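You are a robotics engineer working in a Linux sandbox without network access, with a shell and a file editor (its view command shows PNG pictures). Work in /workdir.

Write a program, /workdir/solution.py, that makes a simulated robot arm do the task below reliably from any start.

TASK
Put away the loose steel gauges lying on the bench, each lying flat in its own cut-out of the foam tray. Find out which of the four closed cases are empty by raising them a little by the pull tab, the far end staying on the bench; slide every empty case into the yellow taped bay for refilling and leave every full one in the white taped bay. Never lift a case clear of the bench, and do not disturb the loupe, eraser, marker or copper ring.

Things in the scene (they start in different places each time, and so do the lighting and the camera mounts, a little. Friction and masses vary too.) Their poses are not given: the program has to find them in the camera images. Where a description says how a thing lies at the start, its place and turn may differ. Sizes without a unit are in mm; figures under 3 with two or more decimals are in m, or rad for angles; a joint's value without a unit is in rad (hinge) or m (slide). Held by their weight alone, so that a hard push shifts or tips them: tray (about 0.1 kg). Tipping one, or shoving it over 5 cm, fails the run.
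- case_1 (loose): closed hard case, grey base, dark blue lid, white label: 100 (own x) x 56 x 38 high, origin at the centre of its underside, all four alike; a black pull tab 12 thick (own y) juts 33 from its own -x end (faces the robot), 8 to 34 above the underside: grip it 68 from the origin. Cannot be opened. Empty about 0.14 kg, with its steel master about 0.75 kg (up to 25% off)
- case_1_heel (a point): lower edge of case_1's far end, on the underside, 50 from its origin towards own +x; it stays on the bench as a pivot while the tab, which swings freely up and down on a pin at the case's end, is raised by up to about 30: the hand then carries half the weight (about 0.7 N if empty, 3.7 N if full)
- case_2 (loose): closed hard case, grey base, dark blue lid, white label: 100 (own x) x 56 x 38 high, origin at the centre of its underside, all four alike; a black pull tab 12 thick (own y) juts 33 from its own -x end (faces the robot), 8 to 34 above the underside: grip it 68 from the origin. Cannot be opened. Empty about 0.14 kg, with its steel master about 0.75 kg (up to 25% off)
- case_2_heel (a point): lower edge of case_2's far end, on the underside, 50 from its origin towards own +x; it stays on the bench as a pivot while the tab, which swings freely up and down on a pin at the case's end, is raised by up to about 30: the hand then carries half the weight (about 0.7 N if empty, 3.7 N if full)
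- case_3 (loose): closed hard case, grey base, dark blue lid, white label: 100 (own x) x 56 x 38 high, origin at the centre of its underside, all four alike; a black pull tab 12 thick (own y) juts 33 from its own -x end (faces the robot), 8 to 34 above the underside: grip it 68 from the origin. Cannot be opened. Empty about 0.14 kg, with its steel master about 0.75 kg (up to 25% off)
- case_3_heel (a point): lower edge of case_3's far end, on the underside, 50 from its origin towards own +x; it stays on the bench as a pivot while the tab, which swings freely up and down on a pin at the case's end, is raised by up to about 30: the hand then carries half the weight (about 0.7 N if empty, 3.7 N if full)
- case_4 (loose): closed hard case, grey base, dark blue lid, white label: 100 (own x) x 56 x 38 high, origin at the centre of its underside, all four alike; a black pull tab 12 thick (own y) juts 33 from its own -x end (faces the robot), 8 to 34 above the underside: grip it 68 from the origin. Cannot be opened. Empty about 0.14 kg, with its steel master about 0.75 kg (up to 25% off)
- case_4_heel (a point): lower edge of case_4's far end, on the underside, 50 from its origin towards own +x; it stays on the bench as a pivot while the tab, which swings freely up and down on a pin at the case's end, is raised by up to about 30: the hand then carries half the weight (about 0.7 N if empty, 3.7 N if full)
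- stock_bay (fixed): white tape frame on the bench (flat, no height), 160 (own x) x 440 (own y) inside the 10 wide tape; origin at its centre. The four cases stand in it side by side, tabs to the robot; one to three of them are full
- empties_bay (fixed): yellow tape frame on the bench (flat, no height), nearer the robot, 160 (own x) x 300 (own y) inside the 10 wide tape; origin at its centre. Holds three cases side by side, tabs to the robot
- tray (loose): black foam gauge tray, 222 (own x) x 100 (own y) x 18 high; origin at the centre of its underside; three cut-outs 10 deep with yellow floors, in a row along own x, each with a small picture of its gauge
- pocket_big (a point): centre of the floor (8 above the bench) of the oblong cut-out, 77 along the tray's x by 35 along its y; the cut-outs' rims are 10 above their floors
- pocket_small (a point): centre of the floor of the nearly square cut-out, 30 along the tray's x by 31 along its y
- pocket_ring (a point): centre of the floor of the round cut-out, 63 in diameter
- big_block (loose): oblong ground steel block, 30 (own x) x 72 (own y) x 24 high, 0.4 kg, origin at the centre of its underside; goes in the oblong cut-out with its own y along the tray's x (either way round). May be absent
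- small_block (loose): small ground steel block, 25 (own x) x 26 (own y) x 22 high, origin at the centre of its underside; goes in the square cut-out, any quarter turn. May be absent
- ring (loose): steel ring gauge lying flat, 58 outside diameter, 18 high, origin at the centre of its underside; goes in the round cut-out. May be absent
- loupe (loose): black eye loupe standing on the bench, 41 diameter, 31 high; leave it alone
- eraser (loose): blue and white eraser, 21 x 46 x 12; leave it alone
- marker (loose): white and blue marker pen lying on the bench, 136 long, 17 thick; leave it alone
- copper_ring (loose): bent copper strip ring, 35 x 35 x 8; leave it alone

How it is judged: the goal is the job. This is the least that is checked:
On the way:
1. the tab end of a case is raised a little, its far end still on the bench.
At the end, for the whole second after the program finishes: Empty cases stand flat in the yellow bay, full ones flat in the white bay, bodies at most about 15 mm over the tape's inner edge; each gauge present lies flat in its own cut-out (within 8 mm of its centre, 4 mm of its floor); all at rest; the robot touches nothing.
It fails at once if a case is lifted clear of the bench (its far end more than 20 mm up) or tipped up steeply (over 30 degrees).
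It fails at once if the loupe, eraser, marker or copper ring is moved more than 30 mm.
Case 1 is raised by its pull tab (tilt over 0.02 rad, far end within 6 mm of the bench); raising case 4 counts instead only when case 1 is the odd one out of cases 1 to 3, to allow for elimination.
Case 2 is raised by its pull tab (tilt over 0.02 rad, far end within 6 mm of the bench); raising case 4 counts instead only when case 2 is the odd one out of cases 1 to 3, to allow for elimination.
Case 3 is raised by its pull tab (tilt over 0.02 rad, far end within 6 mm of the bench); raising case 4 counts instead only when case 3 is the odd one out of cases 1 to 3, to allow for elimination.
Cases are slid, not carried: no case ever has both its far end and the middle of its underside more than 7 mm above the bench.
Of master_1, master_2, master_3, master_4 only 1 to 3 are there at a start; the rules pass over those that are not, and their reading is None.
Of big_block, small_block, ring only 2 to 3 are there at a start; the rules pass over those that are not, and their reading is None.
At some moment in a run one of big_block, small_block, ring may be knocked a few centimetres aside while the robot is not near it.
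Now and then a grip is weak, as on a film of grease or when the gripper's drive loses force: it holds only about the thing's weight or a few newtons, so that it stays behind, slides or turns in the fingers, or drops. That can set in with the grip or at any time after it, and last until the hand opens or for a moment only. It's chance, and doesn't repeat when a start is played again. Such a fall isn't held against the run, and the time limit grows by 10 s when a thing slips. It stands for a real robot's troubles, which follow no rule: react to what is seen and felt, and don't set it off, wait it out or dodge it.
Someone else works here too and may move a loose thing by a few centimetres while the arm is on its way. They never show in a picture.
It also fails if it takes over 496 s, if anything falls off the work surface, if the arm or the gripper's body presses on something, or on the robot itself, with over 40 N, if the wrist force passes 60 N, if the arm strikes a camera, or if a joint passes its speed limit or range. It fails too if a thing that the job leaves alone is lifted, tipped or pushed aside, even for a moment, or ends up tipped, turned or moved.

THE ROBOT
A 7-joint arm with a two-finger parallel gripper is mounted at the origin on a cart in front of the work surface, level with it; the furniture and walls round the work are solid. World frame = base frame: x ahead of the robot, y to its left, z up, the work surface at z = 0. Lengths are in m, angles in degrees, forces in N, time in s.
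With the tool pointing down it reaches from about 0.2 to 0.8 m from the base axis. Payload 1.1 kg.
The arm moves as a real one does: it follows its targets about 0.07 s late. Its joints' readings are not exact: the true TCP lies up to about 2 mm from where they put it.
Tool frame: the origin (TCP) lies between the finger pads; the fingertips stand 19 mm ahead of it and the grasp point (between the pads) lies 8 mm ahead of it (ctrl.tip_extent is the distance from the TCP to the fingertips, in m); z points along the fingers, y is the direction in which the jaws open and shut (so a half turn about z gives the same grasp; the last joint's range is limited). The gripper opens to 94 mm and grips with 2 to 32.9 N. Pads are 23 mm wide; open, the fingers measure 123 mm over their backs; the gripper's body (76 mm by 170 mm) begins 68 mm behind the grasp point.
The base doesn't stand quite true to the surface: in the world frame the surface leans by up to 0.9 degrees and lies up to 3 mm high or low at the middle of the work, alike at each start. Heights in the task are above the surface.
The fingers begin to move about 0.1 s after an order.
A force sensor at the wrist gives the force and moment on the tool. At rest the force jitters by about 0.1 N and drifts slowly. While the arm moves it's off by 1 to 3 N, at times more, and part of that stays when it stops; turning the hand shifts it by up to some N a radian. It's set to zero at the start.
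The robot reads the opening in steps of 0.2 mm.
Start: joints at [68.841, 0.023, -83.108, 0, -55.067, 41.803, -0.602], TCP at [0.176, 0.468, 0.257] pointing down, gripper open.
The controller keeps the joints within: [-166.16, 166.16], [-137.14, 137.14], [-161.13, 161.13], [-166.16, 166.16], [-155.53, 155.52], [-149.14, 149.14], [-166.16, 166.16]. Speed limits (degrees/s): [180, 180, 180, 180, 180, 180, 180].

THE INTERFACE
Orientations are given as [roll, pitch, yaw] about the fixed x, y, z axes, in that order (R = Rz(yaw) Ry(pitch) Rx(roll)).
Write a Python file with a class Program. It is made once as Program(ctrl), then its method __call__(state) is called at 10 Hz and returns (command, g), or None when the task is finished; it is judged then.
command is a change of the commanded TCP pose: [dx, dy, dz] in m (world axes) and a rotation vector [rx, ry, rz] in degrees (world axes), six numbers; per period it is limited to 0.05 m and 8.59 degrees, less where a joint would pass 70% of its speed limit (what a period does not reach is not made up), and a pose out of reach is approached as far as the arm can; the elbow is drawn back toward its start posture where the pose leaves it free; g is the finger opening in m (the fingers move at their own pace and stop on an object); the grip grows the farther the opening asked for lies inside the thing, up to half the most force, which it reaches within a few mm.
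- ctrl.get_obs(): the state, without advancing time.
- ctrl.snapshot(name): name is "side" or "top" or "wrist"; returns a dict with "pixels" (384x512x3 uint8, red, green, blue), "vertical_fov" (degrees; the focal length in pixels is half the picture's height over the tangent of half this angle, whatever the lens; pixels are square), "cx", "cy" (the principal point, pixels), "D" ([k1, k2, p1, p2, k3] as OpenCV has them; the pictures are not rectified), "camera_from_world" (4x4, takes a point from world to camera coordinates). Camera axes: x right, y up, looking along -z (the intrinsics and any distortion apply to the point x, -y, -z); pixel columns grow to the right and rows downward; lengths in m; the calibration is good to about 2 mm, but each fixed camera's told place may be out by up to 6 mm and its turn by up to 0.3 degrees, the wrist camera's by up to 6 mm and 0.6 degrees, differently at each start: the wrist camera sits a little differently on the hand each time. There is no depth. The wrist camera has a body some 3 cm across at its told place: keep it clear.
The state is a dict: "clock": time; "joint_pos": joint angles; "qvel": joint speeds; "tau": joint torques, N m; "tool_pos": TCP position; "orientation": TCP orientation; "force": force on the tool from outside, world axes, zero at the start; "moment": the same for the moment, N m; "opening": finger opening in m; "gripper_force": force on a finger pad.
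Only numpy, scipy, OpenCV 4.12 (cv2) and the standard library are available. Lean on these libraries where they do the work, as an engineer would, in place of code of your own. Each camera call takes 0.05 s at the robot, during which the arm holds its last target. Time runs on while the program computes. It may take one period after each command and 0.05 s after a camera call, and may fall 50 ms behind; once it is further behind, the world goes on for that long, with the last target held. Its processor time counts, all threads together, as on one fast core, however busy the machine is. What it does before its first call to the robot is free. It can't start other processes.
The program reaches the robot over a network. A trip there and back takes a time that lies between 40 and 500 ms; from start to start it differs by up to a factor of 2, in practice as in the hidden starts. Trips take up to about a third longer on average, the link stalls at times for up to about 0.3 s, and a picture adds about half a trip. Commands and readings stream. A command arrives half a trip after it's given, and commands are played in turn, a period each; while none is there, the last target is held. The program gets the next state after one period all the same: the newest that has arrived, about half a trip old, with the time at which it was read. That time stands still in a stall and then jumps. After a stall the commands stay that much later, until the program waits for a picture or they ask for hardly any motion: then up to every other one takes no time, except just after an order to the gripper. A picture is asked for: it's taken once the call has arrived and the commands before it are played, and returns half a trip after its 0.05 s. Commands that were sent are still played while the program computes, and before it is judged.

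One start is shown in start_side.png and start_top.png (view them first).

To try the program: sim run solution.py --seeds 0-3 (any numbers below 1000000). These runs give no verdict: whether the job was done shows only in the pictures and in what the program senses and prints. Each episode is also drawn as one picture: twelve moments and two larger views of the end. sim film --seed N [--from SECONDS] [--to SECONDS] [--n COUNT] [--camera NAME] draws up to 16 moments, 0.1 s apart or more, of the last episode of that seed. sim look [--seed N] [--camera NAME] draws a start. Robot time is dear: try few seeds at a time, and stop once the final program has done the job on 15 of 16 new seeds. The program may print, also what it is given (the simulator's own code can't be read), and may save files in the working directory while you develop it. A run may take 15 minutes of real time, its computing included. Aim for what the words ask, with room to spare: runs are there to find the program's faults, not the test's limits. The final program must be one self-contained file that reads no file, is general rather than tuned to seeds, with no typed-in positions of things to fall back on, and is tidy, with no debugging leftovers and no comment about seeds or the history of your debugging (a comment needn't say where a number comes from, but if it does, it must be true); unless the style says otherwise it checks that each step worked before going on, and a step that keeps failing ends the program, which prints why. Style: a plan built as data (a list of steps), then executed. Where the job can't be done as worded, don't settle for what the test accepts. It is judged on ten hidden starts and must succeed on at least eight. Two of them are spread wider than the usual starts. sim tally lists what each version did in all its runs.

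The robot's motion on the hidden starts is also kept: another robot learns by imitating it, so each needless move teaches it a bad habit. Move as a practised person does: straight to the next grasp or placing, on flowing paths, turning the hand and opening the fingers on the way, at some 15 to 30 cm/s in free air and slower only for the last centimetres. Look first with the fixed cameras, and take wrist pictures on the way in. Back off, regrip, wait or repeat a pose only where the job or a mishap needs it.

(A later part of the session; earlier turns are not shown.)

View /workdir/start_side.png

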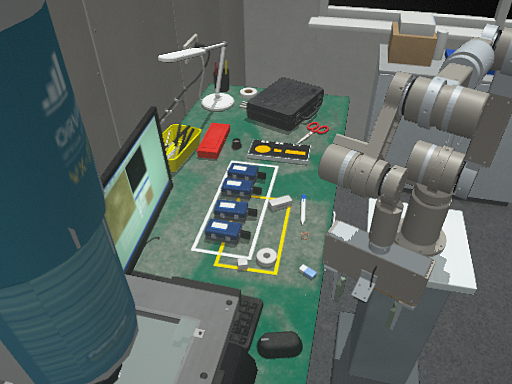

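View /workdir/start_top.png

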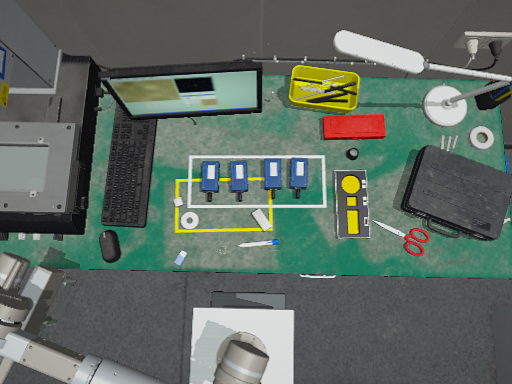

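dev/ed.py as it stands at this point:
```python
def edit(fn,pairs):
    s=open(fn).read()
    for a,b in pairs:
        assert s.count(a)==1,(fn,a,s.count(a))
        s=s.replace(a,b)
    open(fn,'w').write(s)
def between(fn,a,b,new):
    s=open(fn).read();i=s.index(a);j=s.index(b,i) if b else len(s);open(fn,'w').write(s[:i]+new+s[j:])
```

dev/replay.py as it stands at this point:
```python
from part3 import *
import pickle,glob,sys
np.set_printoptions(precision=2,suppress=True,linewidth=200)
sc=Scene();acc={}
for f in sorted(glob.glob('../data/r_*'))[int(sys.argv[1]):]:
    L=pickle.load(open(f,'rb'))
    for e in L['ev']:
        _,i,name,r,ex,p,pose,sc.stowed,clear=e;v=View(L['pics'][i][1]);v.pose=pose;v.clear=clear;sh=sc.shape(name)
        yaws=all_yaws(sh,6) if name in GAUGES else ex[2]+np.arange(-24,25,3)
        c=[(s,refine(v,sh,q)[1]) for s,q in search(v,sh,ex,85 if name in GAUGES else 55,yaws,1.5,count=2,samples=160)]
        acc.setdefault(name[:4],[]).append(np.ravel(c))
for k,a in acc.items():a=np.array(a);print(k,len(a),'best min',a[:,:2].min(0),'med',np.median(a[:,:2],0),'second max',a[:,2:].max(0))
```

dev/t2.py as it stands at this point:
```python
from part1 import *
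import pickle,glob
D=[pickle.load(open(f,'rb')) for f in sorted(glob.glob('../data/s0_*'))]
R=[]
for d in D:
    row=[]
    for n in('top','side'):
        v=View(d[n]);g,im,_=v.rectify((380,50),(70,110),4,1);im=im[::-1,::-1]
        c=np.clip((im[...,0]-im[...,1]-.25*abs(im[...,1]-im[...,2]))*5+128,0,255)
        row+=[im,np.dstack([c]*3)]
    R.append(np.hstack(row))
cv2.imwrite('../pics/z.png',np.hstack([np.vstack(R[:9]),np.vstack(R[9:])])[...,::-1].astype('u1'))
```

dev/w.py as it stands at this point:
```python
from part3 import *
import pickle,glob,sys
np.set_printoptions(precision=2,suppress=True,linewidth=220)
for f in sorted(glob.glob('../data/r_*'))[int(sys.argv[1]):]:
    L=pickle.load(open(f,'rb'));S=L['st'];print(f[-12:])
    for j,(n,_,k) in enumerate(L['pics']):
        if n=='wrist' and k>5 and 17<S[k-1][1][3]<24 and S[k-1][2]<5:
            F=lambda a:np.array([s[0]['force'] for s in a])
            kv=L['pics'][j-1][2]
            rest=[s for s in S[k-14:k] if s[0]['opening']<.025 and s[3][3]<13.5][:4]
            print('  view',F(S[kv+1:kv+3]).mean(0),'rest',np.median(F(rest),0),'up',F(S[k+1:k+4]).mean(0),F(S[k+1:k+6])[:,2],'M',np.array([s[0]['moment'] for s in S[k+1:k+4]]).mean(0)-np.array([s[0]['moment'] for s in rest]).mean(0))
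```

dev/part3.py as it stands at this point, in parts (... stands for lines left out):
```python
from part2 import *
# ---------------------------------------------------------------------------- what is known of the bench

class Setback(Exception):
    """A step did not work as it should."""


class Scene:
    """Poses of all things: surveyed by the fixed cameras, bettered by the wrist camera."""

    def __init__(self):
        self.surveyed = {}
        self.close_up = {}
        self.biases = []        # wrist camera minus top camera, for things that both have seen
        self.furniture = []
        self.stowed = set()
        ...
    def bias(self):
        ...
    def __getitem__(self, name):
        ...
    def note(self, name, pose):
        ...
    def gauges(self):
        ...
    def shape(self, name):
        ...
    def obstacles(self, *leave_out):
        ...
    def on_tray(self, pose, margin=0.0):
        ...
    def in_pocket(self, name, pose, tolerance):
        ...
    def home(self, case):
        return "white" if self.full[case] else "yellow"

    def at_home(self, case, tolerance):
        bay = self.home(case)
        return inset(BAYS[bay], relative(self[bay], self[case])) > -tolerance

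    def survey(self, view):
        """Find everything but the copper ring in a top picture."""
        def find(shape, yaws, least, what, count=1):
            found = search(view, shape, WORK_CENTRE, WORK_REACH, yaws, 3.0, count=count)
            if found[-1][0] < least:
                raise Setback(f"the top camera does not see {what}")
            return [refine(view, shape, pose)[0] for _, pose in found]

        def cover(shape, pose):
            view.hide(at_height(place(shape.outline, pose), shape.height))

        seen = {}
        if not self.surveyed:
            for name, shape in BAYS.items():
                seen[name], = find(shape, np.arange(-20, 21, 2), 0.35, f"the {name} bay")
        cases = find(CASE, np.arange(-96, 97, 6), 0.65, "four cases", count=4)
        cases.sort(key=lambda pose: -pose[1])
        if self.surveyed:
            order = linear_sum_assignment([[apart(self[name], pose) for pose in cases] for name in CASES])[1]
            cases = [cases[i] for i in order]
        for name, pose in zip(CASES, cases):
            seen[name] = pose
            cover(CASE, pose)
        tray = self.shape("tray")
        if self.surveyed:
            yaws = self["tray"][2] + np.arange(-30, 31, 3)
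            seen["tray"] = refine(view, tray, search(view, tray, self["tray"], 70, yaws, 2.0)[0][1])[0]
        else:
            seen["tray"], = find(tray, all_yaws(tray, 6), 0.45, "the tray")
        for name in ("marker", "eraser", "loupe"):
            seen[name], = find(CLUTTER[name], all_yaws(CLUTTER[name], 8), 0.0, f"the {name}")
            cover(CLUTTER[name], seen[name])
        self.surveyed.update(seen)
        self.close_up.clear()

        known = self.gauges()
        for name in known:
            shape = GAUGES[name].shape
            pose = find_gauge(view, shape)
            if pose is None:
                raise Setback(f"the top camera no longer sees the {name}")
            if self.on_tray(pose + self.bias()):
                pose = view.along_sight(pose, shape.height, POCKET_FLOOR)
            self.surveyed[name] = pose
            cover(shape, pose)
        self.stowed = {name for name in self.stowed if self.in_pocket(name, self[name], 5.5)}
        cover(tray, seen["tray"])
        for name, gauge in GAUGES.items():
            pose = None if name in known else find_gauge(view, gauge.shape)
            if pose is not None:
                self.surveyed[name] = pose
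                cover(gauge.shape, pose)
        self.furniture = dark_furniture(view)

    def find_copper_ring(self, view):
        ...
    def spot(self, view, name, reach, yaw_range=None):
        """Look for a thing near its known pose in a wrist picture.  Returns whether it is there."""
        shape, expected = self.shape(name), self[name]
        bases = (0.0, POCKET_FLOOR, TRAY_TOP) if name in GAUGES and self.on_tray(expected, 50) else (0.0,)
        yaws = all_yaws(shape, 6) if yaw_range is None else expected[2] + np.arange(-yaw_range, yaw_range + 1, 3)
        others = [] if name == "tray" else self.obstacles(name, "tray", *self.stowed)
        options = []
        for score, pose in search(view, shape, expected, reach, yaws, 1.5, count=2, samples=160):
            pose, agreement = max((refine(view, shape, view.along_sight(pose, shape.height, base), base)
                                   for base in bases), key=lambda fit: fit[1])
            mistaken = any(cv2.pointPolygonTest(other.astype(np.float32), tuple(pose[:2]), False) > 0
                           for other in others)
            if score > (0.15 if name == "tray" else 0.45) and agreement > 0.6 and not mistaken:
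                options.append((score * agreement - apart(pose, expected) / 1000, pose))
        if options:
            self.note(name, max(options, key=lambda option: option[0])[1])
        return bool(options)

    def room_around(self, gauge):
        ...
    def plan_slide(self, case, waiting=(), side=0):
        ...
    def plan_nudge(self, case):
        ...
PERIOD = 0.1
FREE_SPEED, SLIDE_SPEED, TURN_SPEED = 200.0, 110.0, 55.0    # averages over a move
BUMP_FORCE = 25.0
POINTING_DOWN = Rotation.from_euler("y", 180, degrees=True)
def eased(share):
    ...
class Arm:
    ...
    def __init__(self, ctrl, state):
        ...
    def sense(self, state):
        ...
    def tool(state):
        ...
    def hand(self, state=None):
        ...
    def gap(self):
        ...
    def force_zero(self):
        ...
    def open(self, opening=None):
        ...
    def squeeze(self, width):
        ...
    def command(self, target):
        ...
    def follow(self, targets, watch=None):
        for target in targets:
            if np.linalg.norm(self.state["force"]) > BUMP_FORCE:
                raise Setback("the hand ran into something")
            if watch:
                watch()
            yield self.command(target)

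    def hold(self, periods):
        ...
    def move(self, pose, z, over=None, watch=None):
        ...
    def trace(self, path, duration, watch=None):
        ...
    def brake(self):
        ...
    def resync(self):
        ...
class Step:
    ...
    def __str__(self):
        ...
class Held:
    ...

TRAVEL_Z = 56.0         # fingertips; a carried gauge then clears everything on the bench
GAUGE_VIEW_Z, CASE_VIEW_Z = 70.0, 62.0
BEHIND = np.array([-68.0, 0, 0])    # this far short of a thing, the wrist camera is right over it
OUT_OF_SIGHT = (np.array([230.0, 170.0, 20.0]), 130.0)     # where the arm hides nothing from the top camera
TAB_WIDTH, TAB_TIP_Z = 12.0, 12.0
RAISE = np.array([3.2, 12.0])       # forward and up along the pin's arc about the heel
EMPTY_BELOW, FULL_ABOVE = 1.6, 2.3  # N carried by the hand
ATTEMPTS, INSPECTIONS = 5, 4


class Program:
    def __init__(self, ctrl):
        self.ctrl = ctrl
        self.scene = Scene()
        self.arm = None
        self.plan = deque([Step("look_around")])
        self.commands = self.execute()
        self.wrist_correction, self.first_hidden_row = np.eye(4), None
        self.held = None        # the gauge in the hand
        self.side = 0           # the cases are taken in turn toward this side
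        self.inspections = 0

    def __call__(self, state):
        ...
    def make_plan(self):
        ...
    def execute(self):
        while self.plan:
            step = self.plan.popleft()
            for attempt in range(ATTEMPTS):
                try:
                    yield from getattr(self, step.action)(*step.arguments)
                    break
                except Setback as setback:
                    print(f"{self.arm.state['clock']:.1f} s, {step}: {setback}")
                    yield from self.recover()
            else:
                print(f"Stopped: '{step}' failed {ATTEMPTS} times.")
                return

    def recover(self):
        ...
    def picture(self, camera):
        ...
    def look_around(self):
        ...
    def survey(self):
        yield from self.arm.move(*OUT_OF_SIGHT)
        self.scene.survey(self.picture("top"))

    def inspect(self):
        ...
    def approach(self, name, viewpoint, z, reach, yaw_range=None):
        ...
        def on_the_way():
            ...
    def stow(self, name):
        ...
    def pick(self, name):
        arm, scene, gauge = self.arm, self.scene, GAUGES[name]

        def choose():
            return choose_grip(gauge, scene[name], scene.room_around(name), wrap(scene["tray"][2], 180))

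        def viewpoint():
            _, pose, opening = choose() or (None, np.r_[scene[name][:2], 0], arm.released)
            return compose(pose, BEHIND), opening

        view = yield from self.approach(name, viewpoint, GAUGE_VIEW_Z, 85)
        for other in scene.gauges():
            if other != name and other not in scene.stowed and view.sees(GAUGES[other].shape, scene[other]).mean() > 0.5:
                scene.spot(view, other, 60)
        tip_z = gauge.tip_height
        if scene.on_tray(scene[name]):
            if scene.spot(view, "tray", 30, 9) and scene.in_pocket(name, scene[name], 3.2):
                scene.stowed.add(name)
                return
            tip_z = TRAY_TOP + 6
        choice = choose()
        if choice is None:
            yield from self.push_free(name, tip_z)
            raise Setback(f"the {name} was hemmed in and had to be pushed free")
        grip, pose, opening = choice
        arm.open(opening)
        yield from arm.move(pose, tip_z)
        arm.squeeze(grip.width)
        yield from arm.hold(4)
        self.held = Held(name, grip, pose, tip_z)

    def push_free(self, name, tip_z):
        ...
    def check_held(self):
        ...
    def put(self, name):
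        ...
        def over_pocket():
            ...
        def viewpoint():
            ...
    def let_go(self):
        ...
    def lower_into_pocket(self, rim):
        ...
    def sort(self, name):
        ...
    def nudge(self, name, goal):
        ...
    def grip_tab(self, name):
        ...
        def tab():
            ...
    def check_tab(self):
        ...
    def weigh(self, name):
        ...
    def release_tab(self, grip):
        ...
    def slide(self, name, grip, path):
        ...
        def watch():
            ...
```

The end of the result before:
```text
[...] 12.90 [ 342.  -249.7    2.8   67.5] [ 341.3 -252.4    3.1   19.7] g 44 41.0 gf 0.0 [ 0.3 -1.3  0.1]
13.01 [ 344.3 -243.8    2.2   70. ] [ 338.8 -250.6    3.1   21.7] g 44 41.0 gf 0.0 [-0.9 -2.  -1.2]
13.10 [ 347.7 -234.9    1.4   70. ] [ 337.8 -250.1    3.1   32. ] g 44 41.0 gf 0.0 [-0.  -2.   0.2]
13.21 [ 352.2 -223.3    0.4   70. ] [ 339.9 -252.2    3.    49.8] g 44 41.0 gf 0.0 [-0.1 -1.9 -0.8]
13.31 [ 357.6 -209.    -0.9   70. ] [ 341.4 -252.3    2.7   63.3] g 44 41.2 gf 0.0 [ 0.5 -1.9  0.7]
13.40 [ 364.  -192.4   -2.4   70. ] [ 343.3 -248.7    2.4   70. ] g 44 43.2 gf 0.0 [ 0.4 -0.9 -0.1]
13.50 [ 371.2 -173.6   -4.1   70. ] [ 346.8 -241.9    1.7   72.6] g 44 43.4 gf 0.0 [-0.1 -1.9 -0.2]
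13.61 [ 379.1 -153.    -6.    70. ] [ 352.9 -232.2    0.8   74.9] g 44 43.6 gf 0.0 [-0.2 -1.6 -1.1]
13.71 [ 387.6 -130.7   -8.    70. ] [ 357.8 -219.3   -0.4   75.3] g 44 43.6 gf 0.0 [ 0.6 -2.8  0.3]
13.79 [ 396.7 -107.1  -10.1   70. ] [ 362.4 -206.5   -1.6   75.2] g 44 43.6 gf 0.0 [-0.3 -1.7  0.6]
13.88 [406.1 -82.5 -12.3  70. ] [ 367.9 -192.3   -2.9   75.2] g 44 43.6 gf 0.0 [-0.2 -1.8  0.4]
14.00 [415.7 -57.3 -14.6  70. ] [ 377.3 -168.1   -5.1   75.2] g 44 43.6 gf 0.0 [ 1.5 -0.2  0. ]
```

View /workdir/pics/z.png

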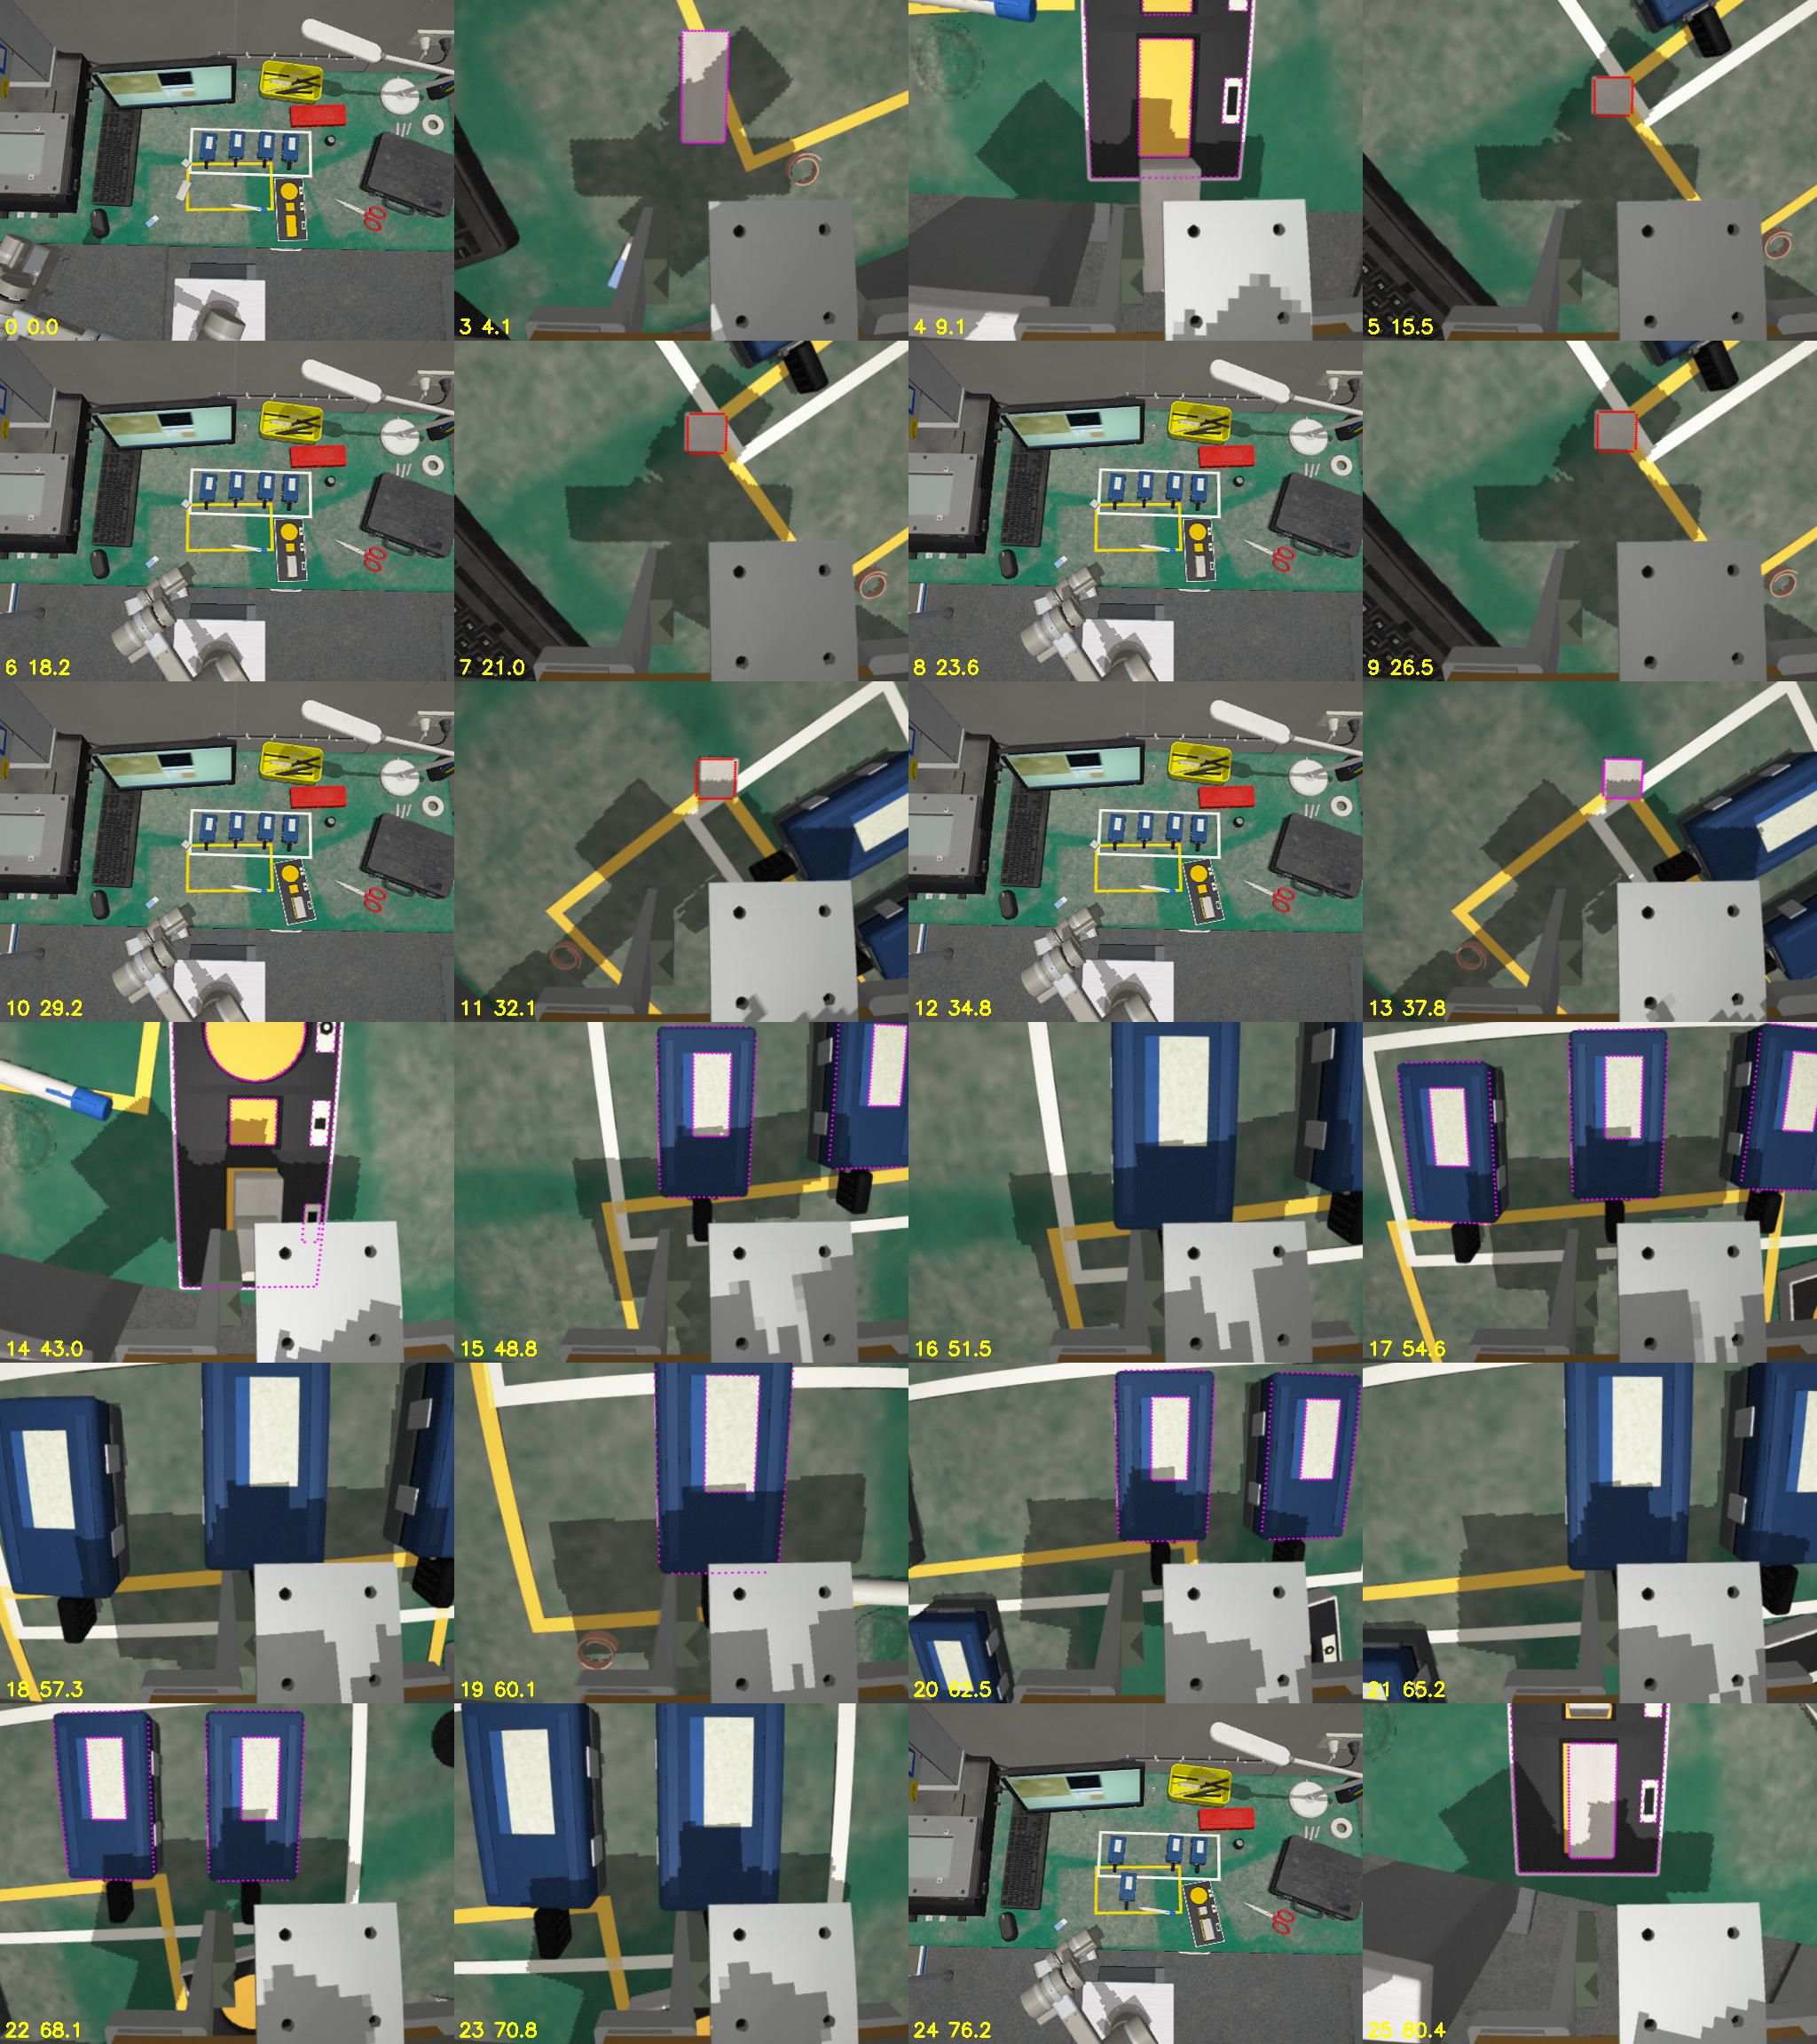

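```bash
cd /workdir/dev; sed -i 's/17<S\[k-1\]\[1\]\[3\]<24/17<S[k-1][1][3]<26/' w.py; python3 w.py -4;  cat > d.py <<'E'
from part3 import *
import pickle,glob
np.set_printoptions(precision=2,suppress=True,linewidth=200)
for f in ('../data/r_1799221832796418122.pkl','../data/r_1799221226430132428.pkl'):
  L=pickle.load(open(f,'rb'))
  for st,t,o,h in L['st']:
    if np.linalg.norm(st['force'])>7:print('%.2f'%st['clock'],t,h,o,st['opening'],st['force'],st['joint_pos'])
L=pickle.load(open('../data/r_1799221832796418122.pkl','rb'));I=[]
for e in L['ev'][2:7]:
    _,i,name,r,ex,p,pose,_,clear=e;v=View(L['pics'][i][1]);v.pose=pose;v.clear=clear;sh=GAUGES[name].shape
    print([(round(s,2),q-ex,refine(v,sh,q)[1].round(2)) for s,q in search(v,sh,ex,85,all_yaws(sh,6),1.5,count=3,samples=160)])
    im=v.rectify(ex,30,22,.2)[1];I.append(np.vstack([im,np.dstack([channel(im,LIGHT)]*3)]))
cv2.imwrite('../pics/z.png',np.hstack(I)[...,::-1])
E
python3 d.py
```

View /workdir/pics/z.png

```text
34836354.pkl
  view [-0.24  0.27  0.04] rest [-0.49 -0.97  0.24] up [-1.4   0.13 -3.76] [-3.77 -3.77 -3.74 -3.64 -3.7 ] M [0.2  0.24 0.05]
  view [-0.53  0.4  -0.09] rest [-0.38  0.57  0.21] up [-1.32  0.44 -3.57] [-3.7  -3.61 -3.4  -3.42 -3.45] M [ 0.01  0.29 -0.01]
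  view [-0.72  0.17  0.03] rest [ 0.34  1.44 -0.06] up [-1.6   0.51 -3.83] [-3.79 -3.9  -3.79 -3.92 -3.78] M [-0.1   0.33 -0.  ]
  view [-0.32  0.11  0.2 ] rest [-0.54 -0.22  0.23] up [-0.48 -0.27 -0.91] [-1.07 -0.71 -0.94 -0.78 -1.16] M [ 0.01  0.01 -0.01]
48437685.pkl
  view [-0.41 -0.77 -0.04] rest [ 0.06 -0.69  0.11] up [-0.03 -0.77 -1.11] [-1.13 -1.06 -1.13 -1.13 -1.14] M [-0.05  0.02 -0.03]
  view [ 0.06 -0.52 -0.15] rest [-0.12 -0.28 -0.26] up [-1.47 -0.24 -3.24] [-3.23 -3.28 -3.22 -3.07 -3.23] M [0.04 0.23 0.04]
  view [ 0.15 -0.24  0.03] rest [ 0.25 -0.33 -0.  ] up [-1.23 -0.15 -3.79] [-3.7  -3.87 -3.8  -3.83 -3.78] M [ 0.01  0.26 -0.02]
  view [ 0.01 -0.31  0.13] rest [-0.94 -1.45  0.36] up [-0.74 -0.09 -4.07] [-4.04 -4.08 -4.1  -4.12 -4.13] M [0.31 0.1  0.11]
96418122.pkl
  view [ 0.43 -1.21  0.27] rest [-0.25 -2.57  0.4 ] up [-0.1  -1.   -4.19] [-3.9  -4.33 -4.33 -4.01 -3.97] M [0.25 0.13 0.1 ]
  view [-0.17 -1.03  0.32] rest [ 0.27 -0.79  0.37] up [ 0.   -1.51 -1.21] [-1.15 -1.28 -1.22 -1.11 -1.04] M [ 0.03 -0.01  0.02]
  view [ 0.2  -1.16  0.04] rest [-0.01 -1.23  0.05] up [-0.57 -0.6  -4.34] [-4.25 -4.38 -4.4  -4.47 -4.54] M [0.1  0.19 0.06]
  view [ 0.66 -1.01  0.44] rest [ 0.3  -0.73  0.33] up [-1.01 -1.57 -3.55] [-3.67 -3.41 -3.57 -3.55 -3.37] M [-0.05  0.24 -0.08]
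25518342.pkl
  view [0.02 0.31 0.16] rest [ 0.39 -0.11  0.59] up [ 0.04  0.4  -1.11] [-1.07 -1.05 -1.2  -1.05 -1.11] M [0.1  0.   0.01]
  view [ 0.38  0.19 -0.05] rest [ 0.22 -0.99  0.03] up [-0.57  0.51 -3.59] [-3.54 -3.52 -3.72 -3.7  -3.51] M [0.24 0.19 0.09]
  view [ 0.24  0.09 -0.34] rest [0.29 0.45 0.02] up [ 0.44  0.4  -1.12] [-1.13 -1.1  -1.12 -0.96 -0.98] M [-0.01  0.02 -0.02]
  view [ 0.13  0.23 -0.26] rest [-0.04  0.31  0.31] up [ 0.35  0.06 -1.13] [-1.09 -1.21 -1.08 -1.05 -1.26] M [0.02 0.02 0.  ]
46.15 [ 406.33 -262.05   12.2    19.  ] [ 406.99 -261.66   12.21   23.47] 36.5 0.024749999999999998 [-1.29  1.81 11.21] [ -32.64    5.94 -103.3    -0.88  -46.13   24.37  -44.57]
46.22 [ 406.33 -262.05   12.2    19.  ] [ 406.99 -261.63   12.22   23.43] 36.5 0.024749999999999998 [-2.12  2.48 14.71] [ -32.64    5.94 -103.29   -0.88  -46.12   24.37  -44.57]
46.35 [ 406.33 -262.05   12.2    22.55] [ 407.01 -261.67   12.21   23.39] 36.5 0.024749999999999998 [-3.43  3.42 20.38] [ -32.64    5.96 -103.29   -0.88  -46.11   24.39  -44.56]
12.57 [ 499.54 -320.57    5.51   19.  ] [ 500.04 -320.42    5.5    23.86] 43.5 0.02574 [-1.95  0.79  8.43] [-32.57  22.62 -84.17  -0.9  -41.71  31.2  -37.81]
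12.68 [ 499.54 -320.57    5.51   19.  ] [ 500.05 -320.42    5.51   23.82] 43.5 0.02574 [-2.91  1.53 12.66] [-32.57  22.63 -84.17  -0.9  -41.71  31.2  -37.81]
12.78 [ 499.54 -320.57    5.51   22.61] [ 500.08 -320.44    5.5    23.81] 43.5 0.02574 [-3.94  2.16 16.65] [-32.57  22.63 -84.16  -0.9  -41.71  31.19 -37.81]
12.87 [ 499.54 -320.57    5.51   32.42] [ 500.07 -320.46    5.51   23.76] 43.5 0.02574 [-4.67  2.56 18.38] [-32.57  22.64 -84.16  -0.9  -41.71  31.19 -37.81]
[(0.6, array([ 1.5 , -1.5 , 29.73]), np.float64(0.44)), (0.52, array([-36.  , -18.  ,  29.73]), np.float64(0.37)), (0.51, array([-16.5 , -21.  , -48.27]), np.float64(0.5))]
[(0.6, array([ 3. , -1.5, 29.7]), np.float64(0.43)), (0.52, array([  3. , -49.5,  17.7]), np.float64(0.32)), (0.51, array([-16.5, -21. , -48.3]), np.float64(0.5))]
[(0.59, array([ 1.5, -1.5, 29.8]), np.float64(0.43)), (0.53, array([  1.5, -52.5, -36.2]), np.float64(0.35)), (0.5, array([-18. , -19.5, -54.2]), np.float64(0.46))]
[(0.61, array([ 3.  , -3.  , 23.71]), np.float64(0.41)), (0.49, array([-19.5 , -21.  ,  29.71]), np.float64(0.49)), (0.46, array([43.5 , -1.5 , 29.71]), np.float64(0.25))]
[(0.54, array([ 1.5 ,  0.  , -0.31]), np.float64(0.75)), (0.49, array([-18.  , -21.  ,  29.69]), np.float64(0.37)), (0.46, array([43.5 , -1.5 , 29.69]), np.float64(0.25))]
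[ WARN:0@0.950] global loadsave.cpp:1063 imwrite_ Unsupported depth image for selected encoder is fallbacked to CV_8U.
```

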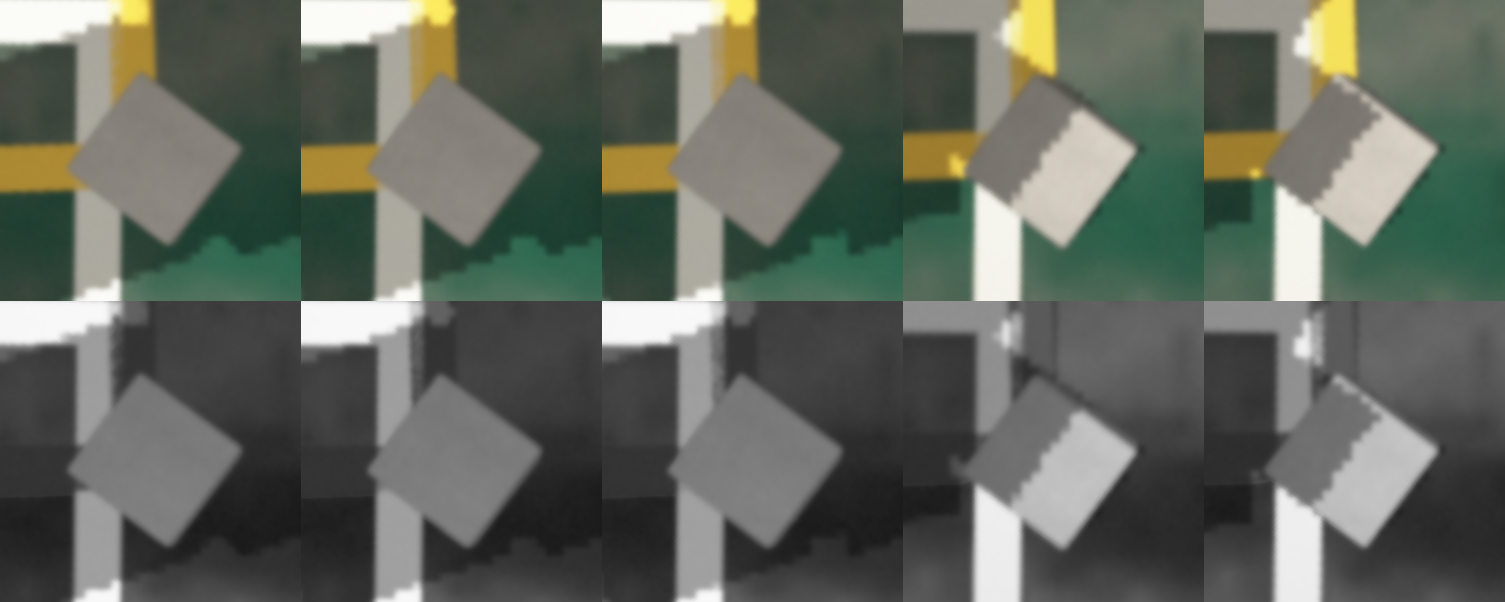

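```bash
cd /workdir/dev; cat > d.py <<'E'
from part3 import *
import pickle,glob
np.set_printoptions(precision=2,suppress=True,linewidth=200)
for f,t in (('1799221447997770090',6.3),('1799221447814456640',3.9),('1799221585218107795',3.5),('1799221832748437685',8.4)):
  L=pickle.load(open('../data/r_%s.pkl'%f,'rb'));s=Scene();s.survey(View(L['pics'][0][1]))
  print([(round(st['clock'],2),int(np.linalg.norm(st['tool_pos']*1e3-np.r_[s['big_block'][:2],0])),int(apart(h,s['big_block']))) for st,_,_,h in L['st'] if abs(st['clock']-t)<.25])
for f in sorted(glob.glob('../data/r_*'))[5:]:
  L=pickle.load(open(f,'rb'));v=View([p for p in L['pics'] if p[0]=='top'][-1][1]);o=''
  for n in GAUGES:
    if n in L['scene']['stowed']:
      sh=GAUGES[n].shape;c=[(s,refine(v,sh,p)[0]) for s,p in search(v,sh,WORK_CENTRE,WORK_REACH,all_yaws(sh,10),3.,count=4)]
      o+=' %s '%n[:3]+' '.join('%s%.2f/%d'%('*'*(apart(p,L['scene']['surveyed'][n])<8),s,steel_contrast(v,sh,p)) for s,p in c[:3])
      v.hide(at_height(place(sh.outline,L['scene']['surveyed'][n]),sh.height))
  print(o)
E
python3 d.py
```

```text
[(6.09, 218, 205), (6.17, 216, 204), (6.3, 212, 203), (6.4, 210, 203), (6.47, 208, 203)]
[(3.7, 353, 326), (3.79, 333, 308), (3.9, 312, 289), (4.0, 295, 273), (4.1, 281, 260)]
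[(3.32, 234, 148), (3.41, 213, 129), (3.52, 189, 109), (3.59, 174, 96), (3.72, 152, 79)]
[(8.24, 296, 285), (8.32, 276, 265), (8.44, 248, 235), (8.54, 223, 208)]
 big *0.95/111 0.78/-9 0.77/-2 rin *0.98/132 0.55/1 0.54/7 sma *0.95/116 0.85/42 0.78/16
 big *0.97/142 0.77/6 0.77/-5 rin *0.98/148 0.56/14 0.54/-6
 big *0.94/129 0.79/-20 0.78/-3 sma *0.95/131 0.83/19 0.80/23
 big *0.94/116 0.78/-7 0.78/7 rin *0.97/139 0.59/3 0.58/15 sma *0.94/117 0.85/40 0.78/42
 big *0.95/112 0.76/-6 0.75/30 rin *0.98/122 0.54/10 0.52/9 sma *0.94/108 0.77/22 0.77/15
 big *0.94/127 0.76/-1 0.76/49 rin *0.98/144 0.60/6 0.60/4 sma *0.94/132 0.81/26 0.81/33
 rin *0.98/146 0.58/-19 0.58/-4 sma *0.95/134 0.84/33 0.79/22
 big *0.95/94 0.76/-7 0.73/-10 sma *0.93/100 0.80/11 0.78/3
 big *0.95/123 0.77/-19 0.75/-2 sma *0.94/123 0.86/47 0.83/50
 big *0.97/132 0.78/-1 0.77/0 rin *0.98/144 0.52/-5 0.52/8 sma *0.94/127 0.84/41 0.83/37
```

```bash
cd /workdir/dev; python3 - <<'E'
from ed import *
edit('part3.py',[
('''            pose, agreement = max((refine(view, shape, view.along''','''            if name in GAUGES:
                score, pose = search(view, shape, pose, 4, yaws, 0.6, samples=160)[0]
            pose, agreement = max((refine(view, shape, view.along'''),
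('yaws, 1.5, count=2, samples=160):','yaws, 1.5, count=3, samples=160):'),
('''            if self.on_tray(pose + self.bias()):
                pose = view.along_sight(pose, shape.height, POCKET_FLOOR)
''',''),
('''    def survey(self, view):
        """Find everything but the copper ring in a top picture."""''','''    def survey(self, view, in_hand=None):
        """Find everything but the copper ring and a gauge in the hand in a top picture."""'''),
('''        for name in known:
            shape =''','''        for name in (name for name in known if name != in_hand):
            shape ='''),
('self.scene.survey(self.picture("top"))','self.scene.survey(self.picture("top"), self.held and self.held.name)'),
('''    """A step did not work as it should."""
''','''    """A step did not work as it should."""


class Bump(Setback):
    """The hand met something unforeseen, so the bench has to be surveyed again."""
'''),
('raise Setback("the hand ran into something")','raise Bump("the hand ran into something")'),
('''            step = self.plan.popleft()
            for attempt in range(ATTEMPTS):
                try:
                    yield from getattr''','''            step, bumped = self.plan.popleft(), False
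            for self.attempt in range(ATTEMPTS):
                try:
                    if bumped:
                        yield from self.survey()
                    yield from getattr'''),
('''                    yield from self.recover()
''','''                    bumped = isinstance(setback, Bump)
                    yield from self.recover()
'''),
('        self.inspections = 0\n','        self.attempt = 0        # at the present step\n        self.inspections = 0\n'),
('viewpoint, GAUGE_VIEW_Z, 85)','viewpoint, GAUGE_VIEW_Z + 15 * self.attempt, 85)'),
('''            if scene.spot(view, "tray", 30, 9) and scene.in_pocket(name, scene[name], 3.2):
''','''            sunk, proud = (refine(view, gauge.shape, scene[name], base)[1] for base in (POCKET_FLOOR, POCKET_FLOOR + 7))
            if scene.spot(view, "tray", 30, 9) and scene.in_pocket(name, scene[name], 3.6) and sunk > proud:
'''),
('EMPTY_BELOW, FULL_ABOVE = 1.6, 2.3','EMPTY_BELOW, FULL_ABOVE = 1.8, 2.3'),
])
E
cat > cl.py <<'E'
from part3 import *
import pickle,glob
I=[]
for f in sorted(glob.glob('../data/r_*'))[5:]:
    L=pickle.load(open(f,'rb'));sc=Scene();sc.__dict__.update(L['scene']);done=set()
    for n,shot,k in L['pics'][3:]:
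        if n!='wrist':continue
        v=View(shot);v.pose=v.pose@L['corr'][0];v.clear[L['corr'][1]:]=0
        for c in ('marker','copper_ring','eraser'):
            if c in sc.surveyed and c not in done and v.sees(CLUTTER[c],sc[c]).mean()>.7:
                done.add(c);g,im,_=v.rectify(sc[c],(40,80),CLUTTER[c].height*.7,.4);im=np.ascontiguousarray(im.astype('u1'))
                cv2.polylines(im,[np.round((place(CLUTTER[c].outline,sc[c])-g[0,0])[:,::-1]/.4).astype('i4')],True,(255,0,255));I.append(im)
I+=[I[0]*0]*(-len(I)%5);cv2.imwrite('../pics/z.png',np.vstack([np.hstack(I[i:i+5]) for i in range(0,len(I),5)])[...,::-1])
E
python3 cl.py; cat > replay.py <<'E'
from part3 import *
import pickle,glob,sys,time
np.set_printoptions(precision=2,suppress=True,linewidth=200)
T=[];n=0
for f in sorted(glob.glob('../data/r_*'))[1:]:
    L=pickle.load(open(f,'rb'))
    for e in L['ev']:
        _,i,name,r,ex,p,pose,stowed,clear=e
        if name not in GAUGES:continue
        sc=Scene();sc.surveyed={name:ex,'tray':L['scene']['surveyed']['tray']};v=View(L['pics'][i][1]);v.pose=pose;v.clear=clear
        t=time.process_time();ok=sc.spot(v,name,85);T.append(time.process_time()-t);n+=1
        if not(ok and r and apart(sc[name],p)<.6):print(f[-10:],i,name,r,ok,sc[name]-p)
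print(n,np.mean(T),max(T))
E
OMP_NUM_THREADS=1 OPENBLAS_NUM_THREADS=1 python3 replay.py
```

View /workdir/pics/z.png

```text
132428.pkl 5 ring False True [ 0.37 -0.73  0.  ]
132428.pkl 7 ring False True [ 0.37 -1.16  0.  ]
132428.pkl 9 ring False True [ 0.37 -1.18  0.  ]
132428.pkl 11 ring False True [ 0.38 -1.18  0.  ]
132428.pkl 13 ring False True [ 0.36 -1.15  0.  ]
456640.pkl 3 ring False False [0. 0. 0.]
107795.pkl 8 ring False True [ 5.92 63.19  0.  ]
418122.pkl 5 small_block False True [ 2.06  1.07 -0.44]
418122.pkl 7 small_block False True [ 2.25  0.87 -0.46]
418122.pkl 9 small_block False True [ 2.33  0.85 -0.6 ]
418122.pkl 11 small_block False True [ 2.41 -0.78 -0.77]
57 0.0529449493157895 0.10782287899999998
```

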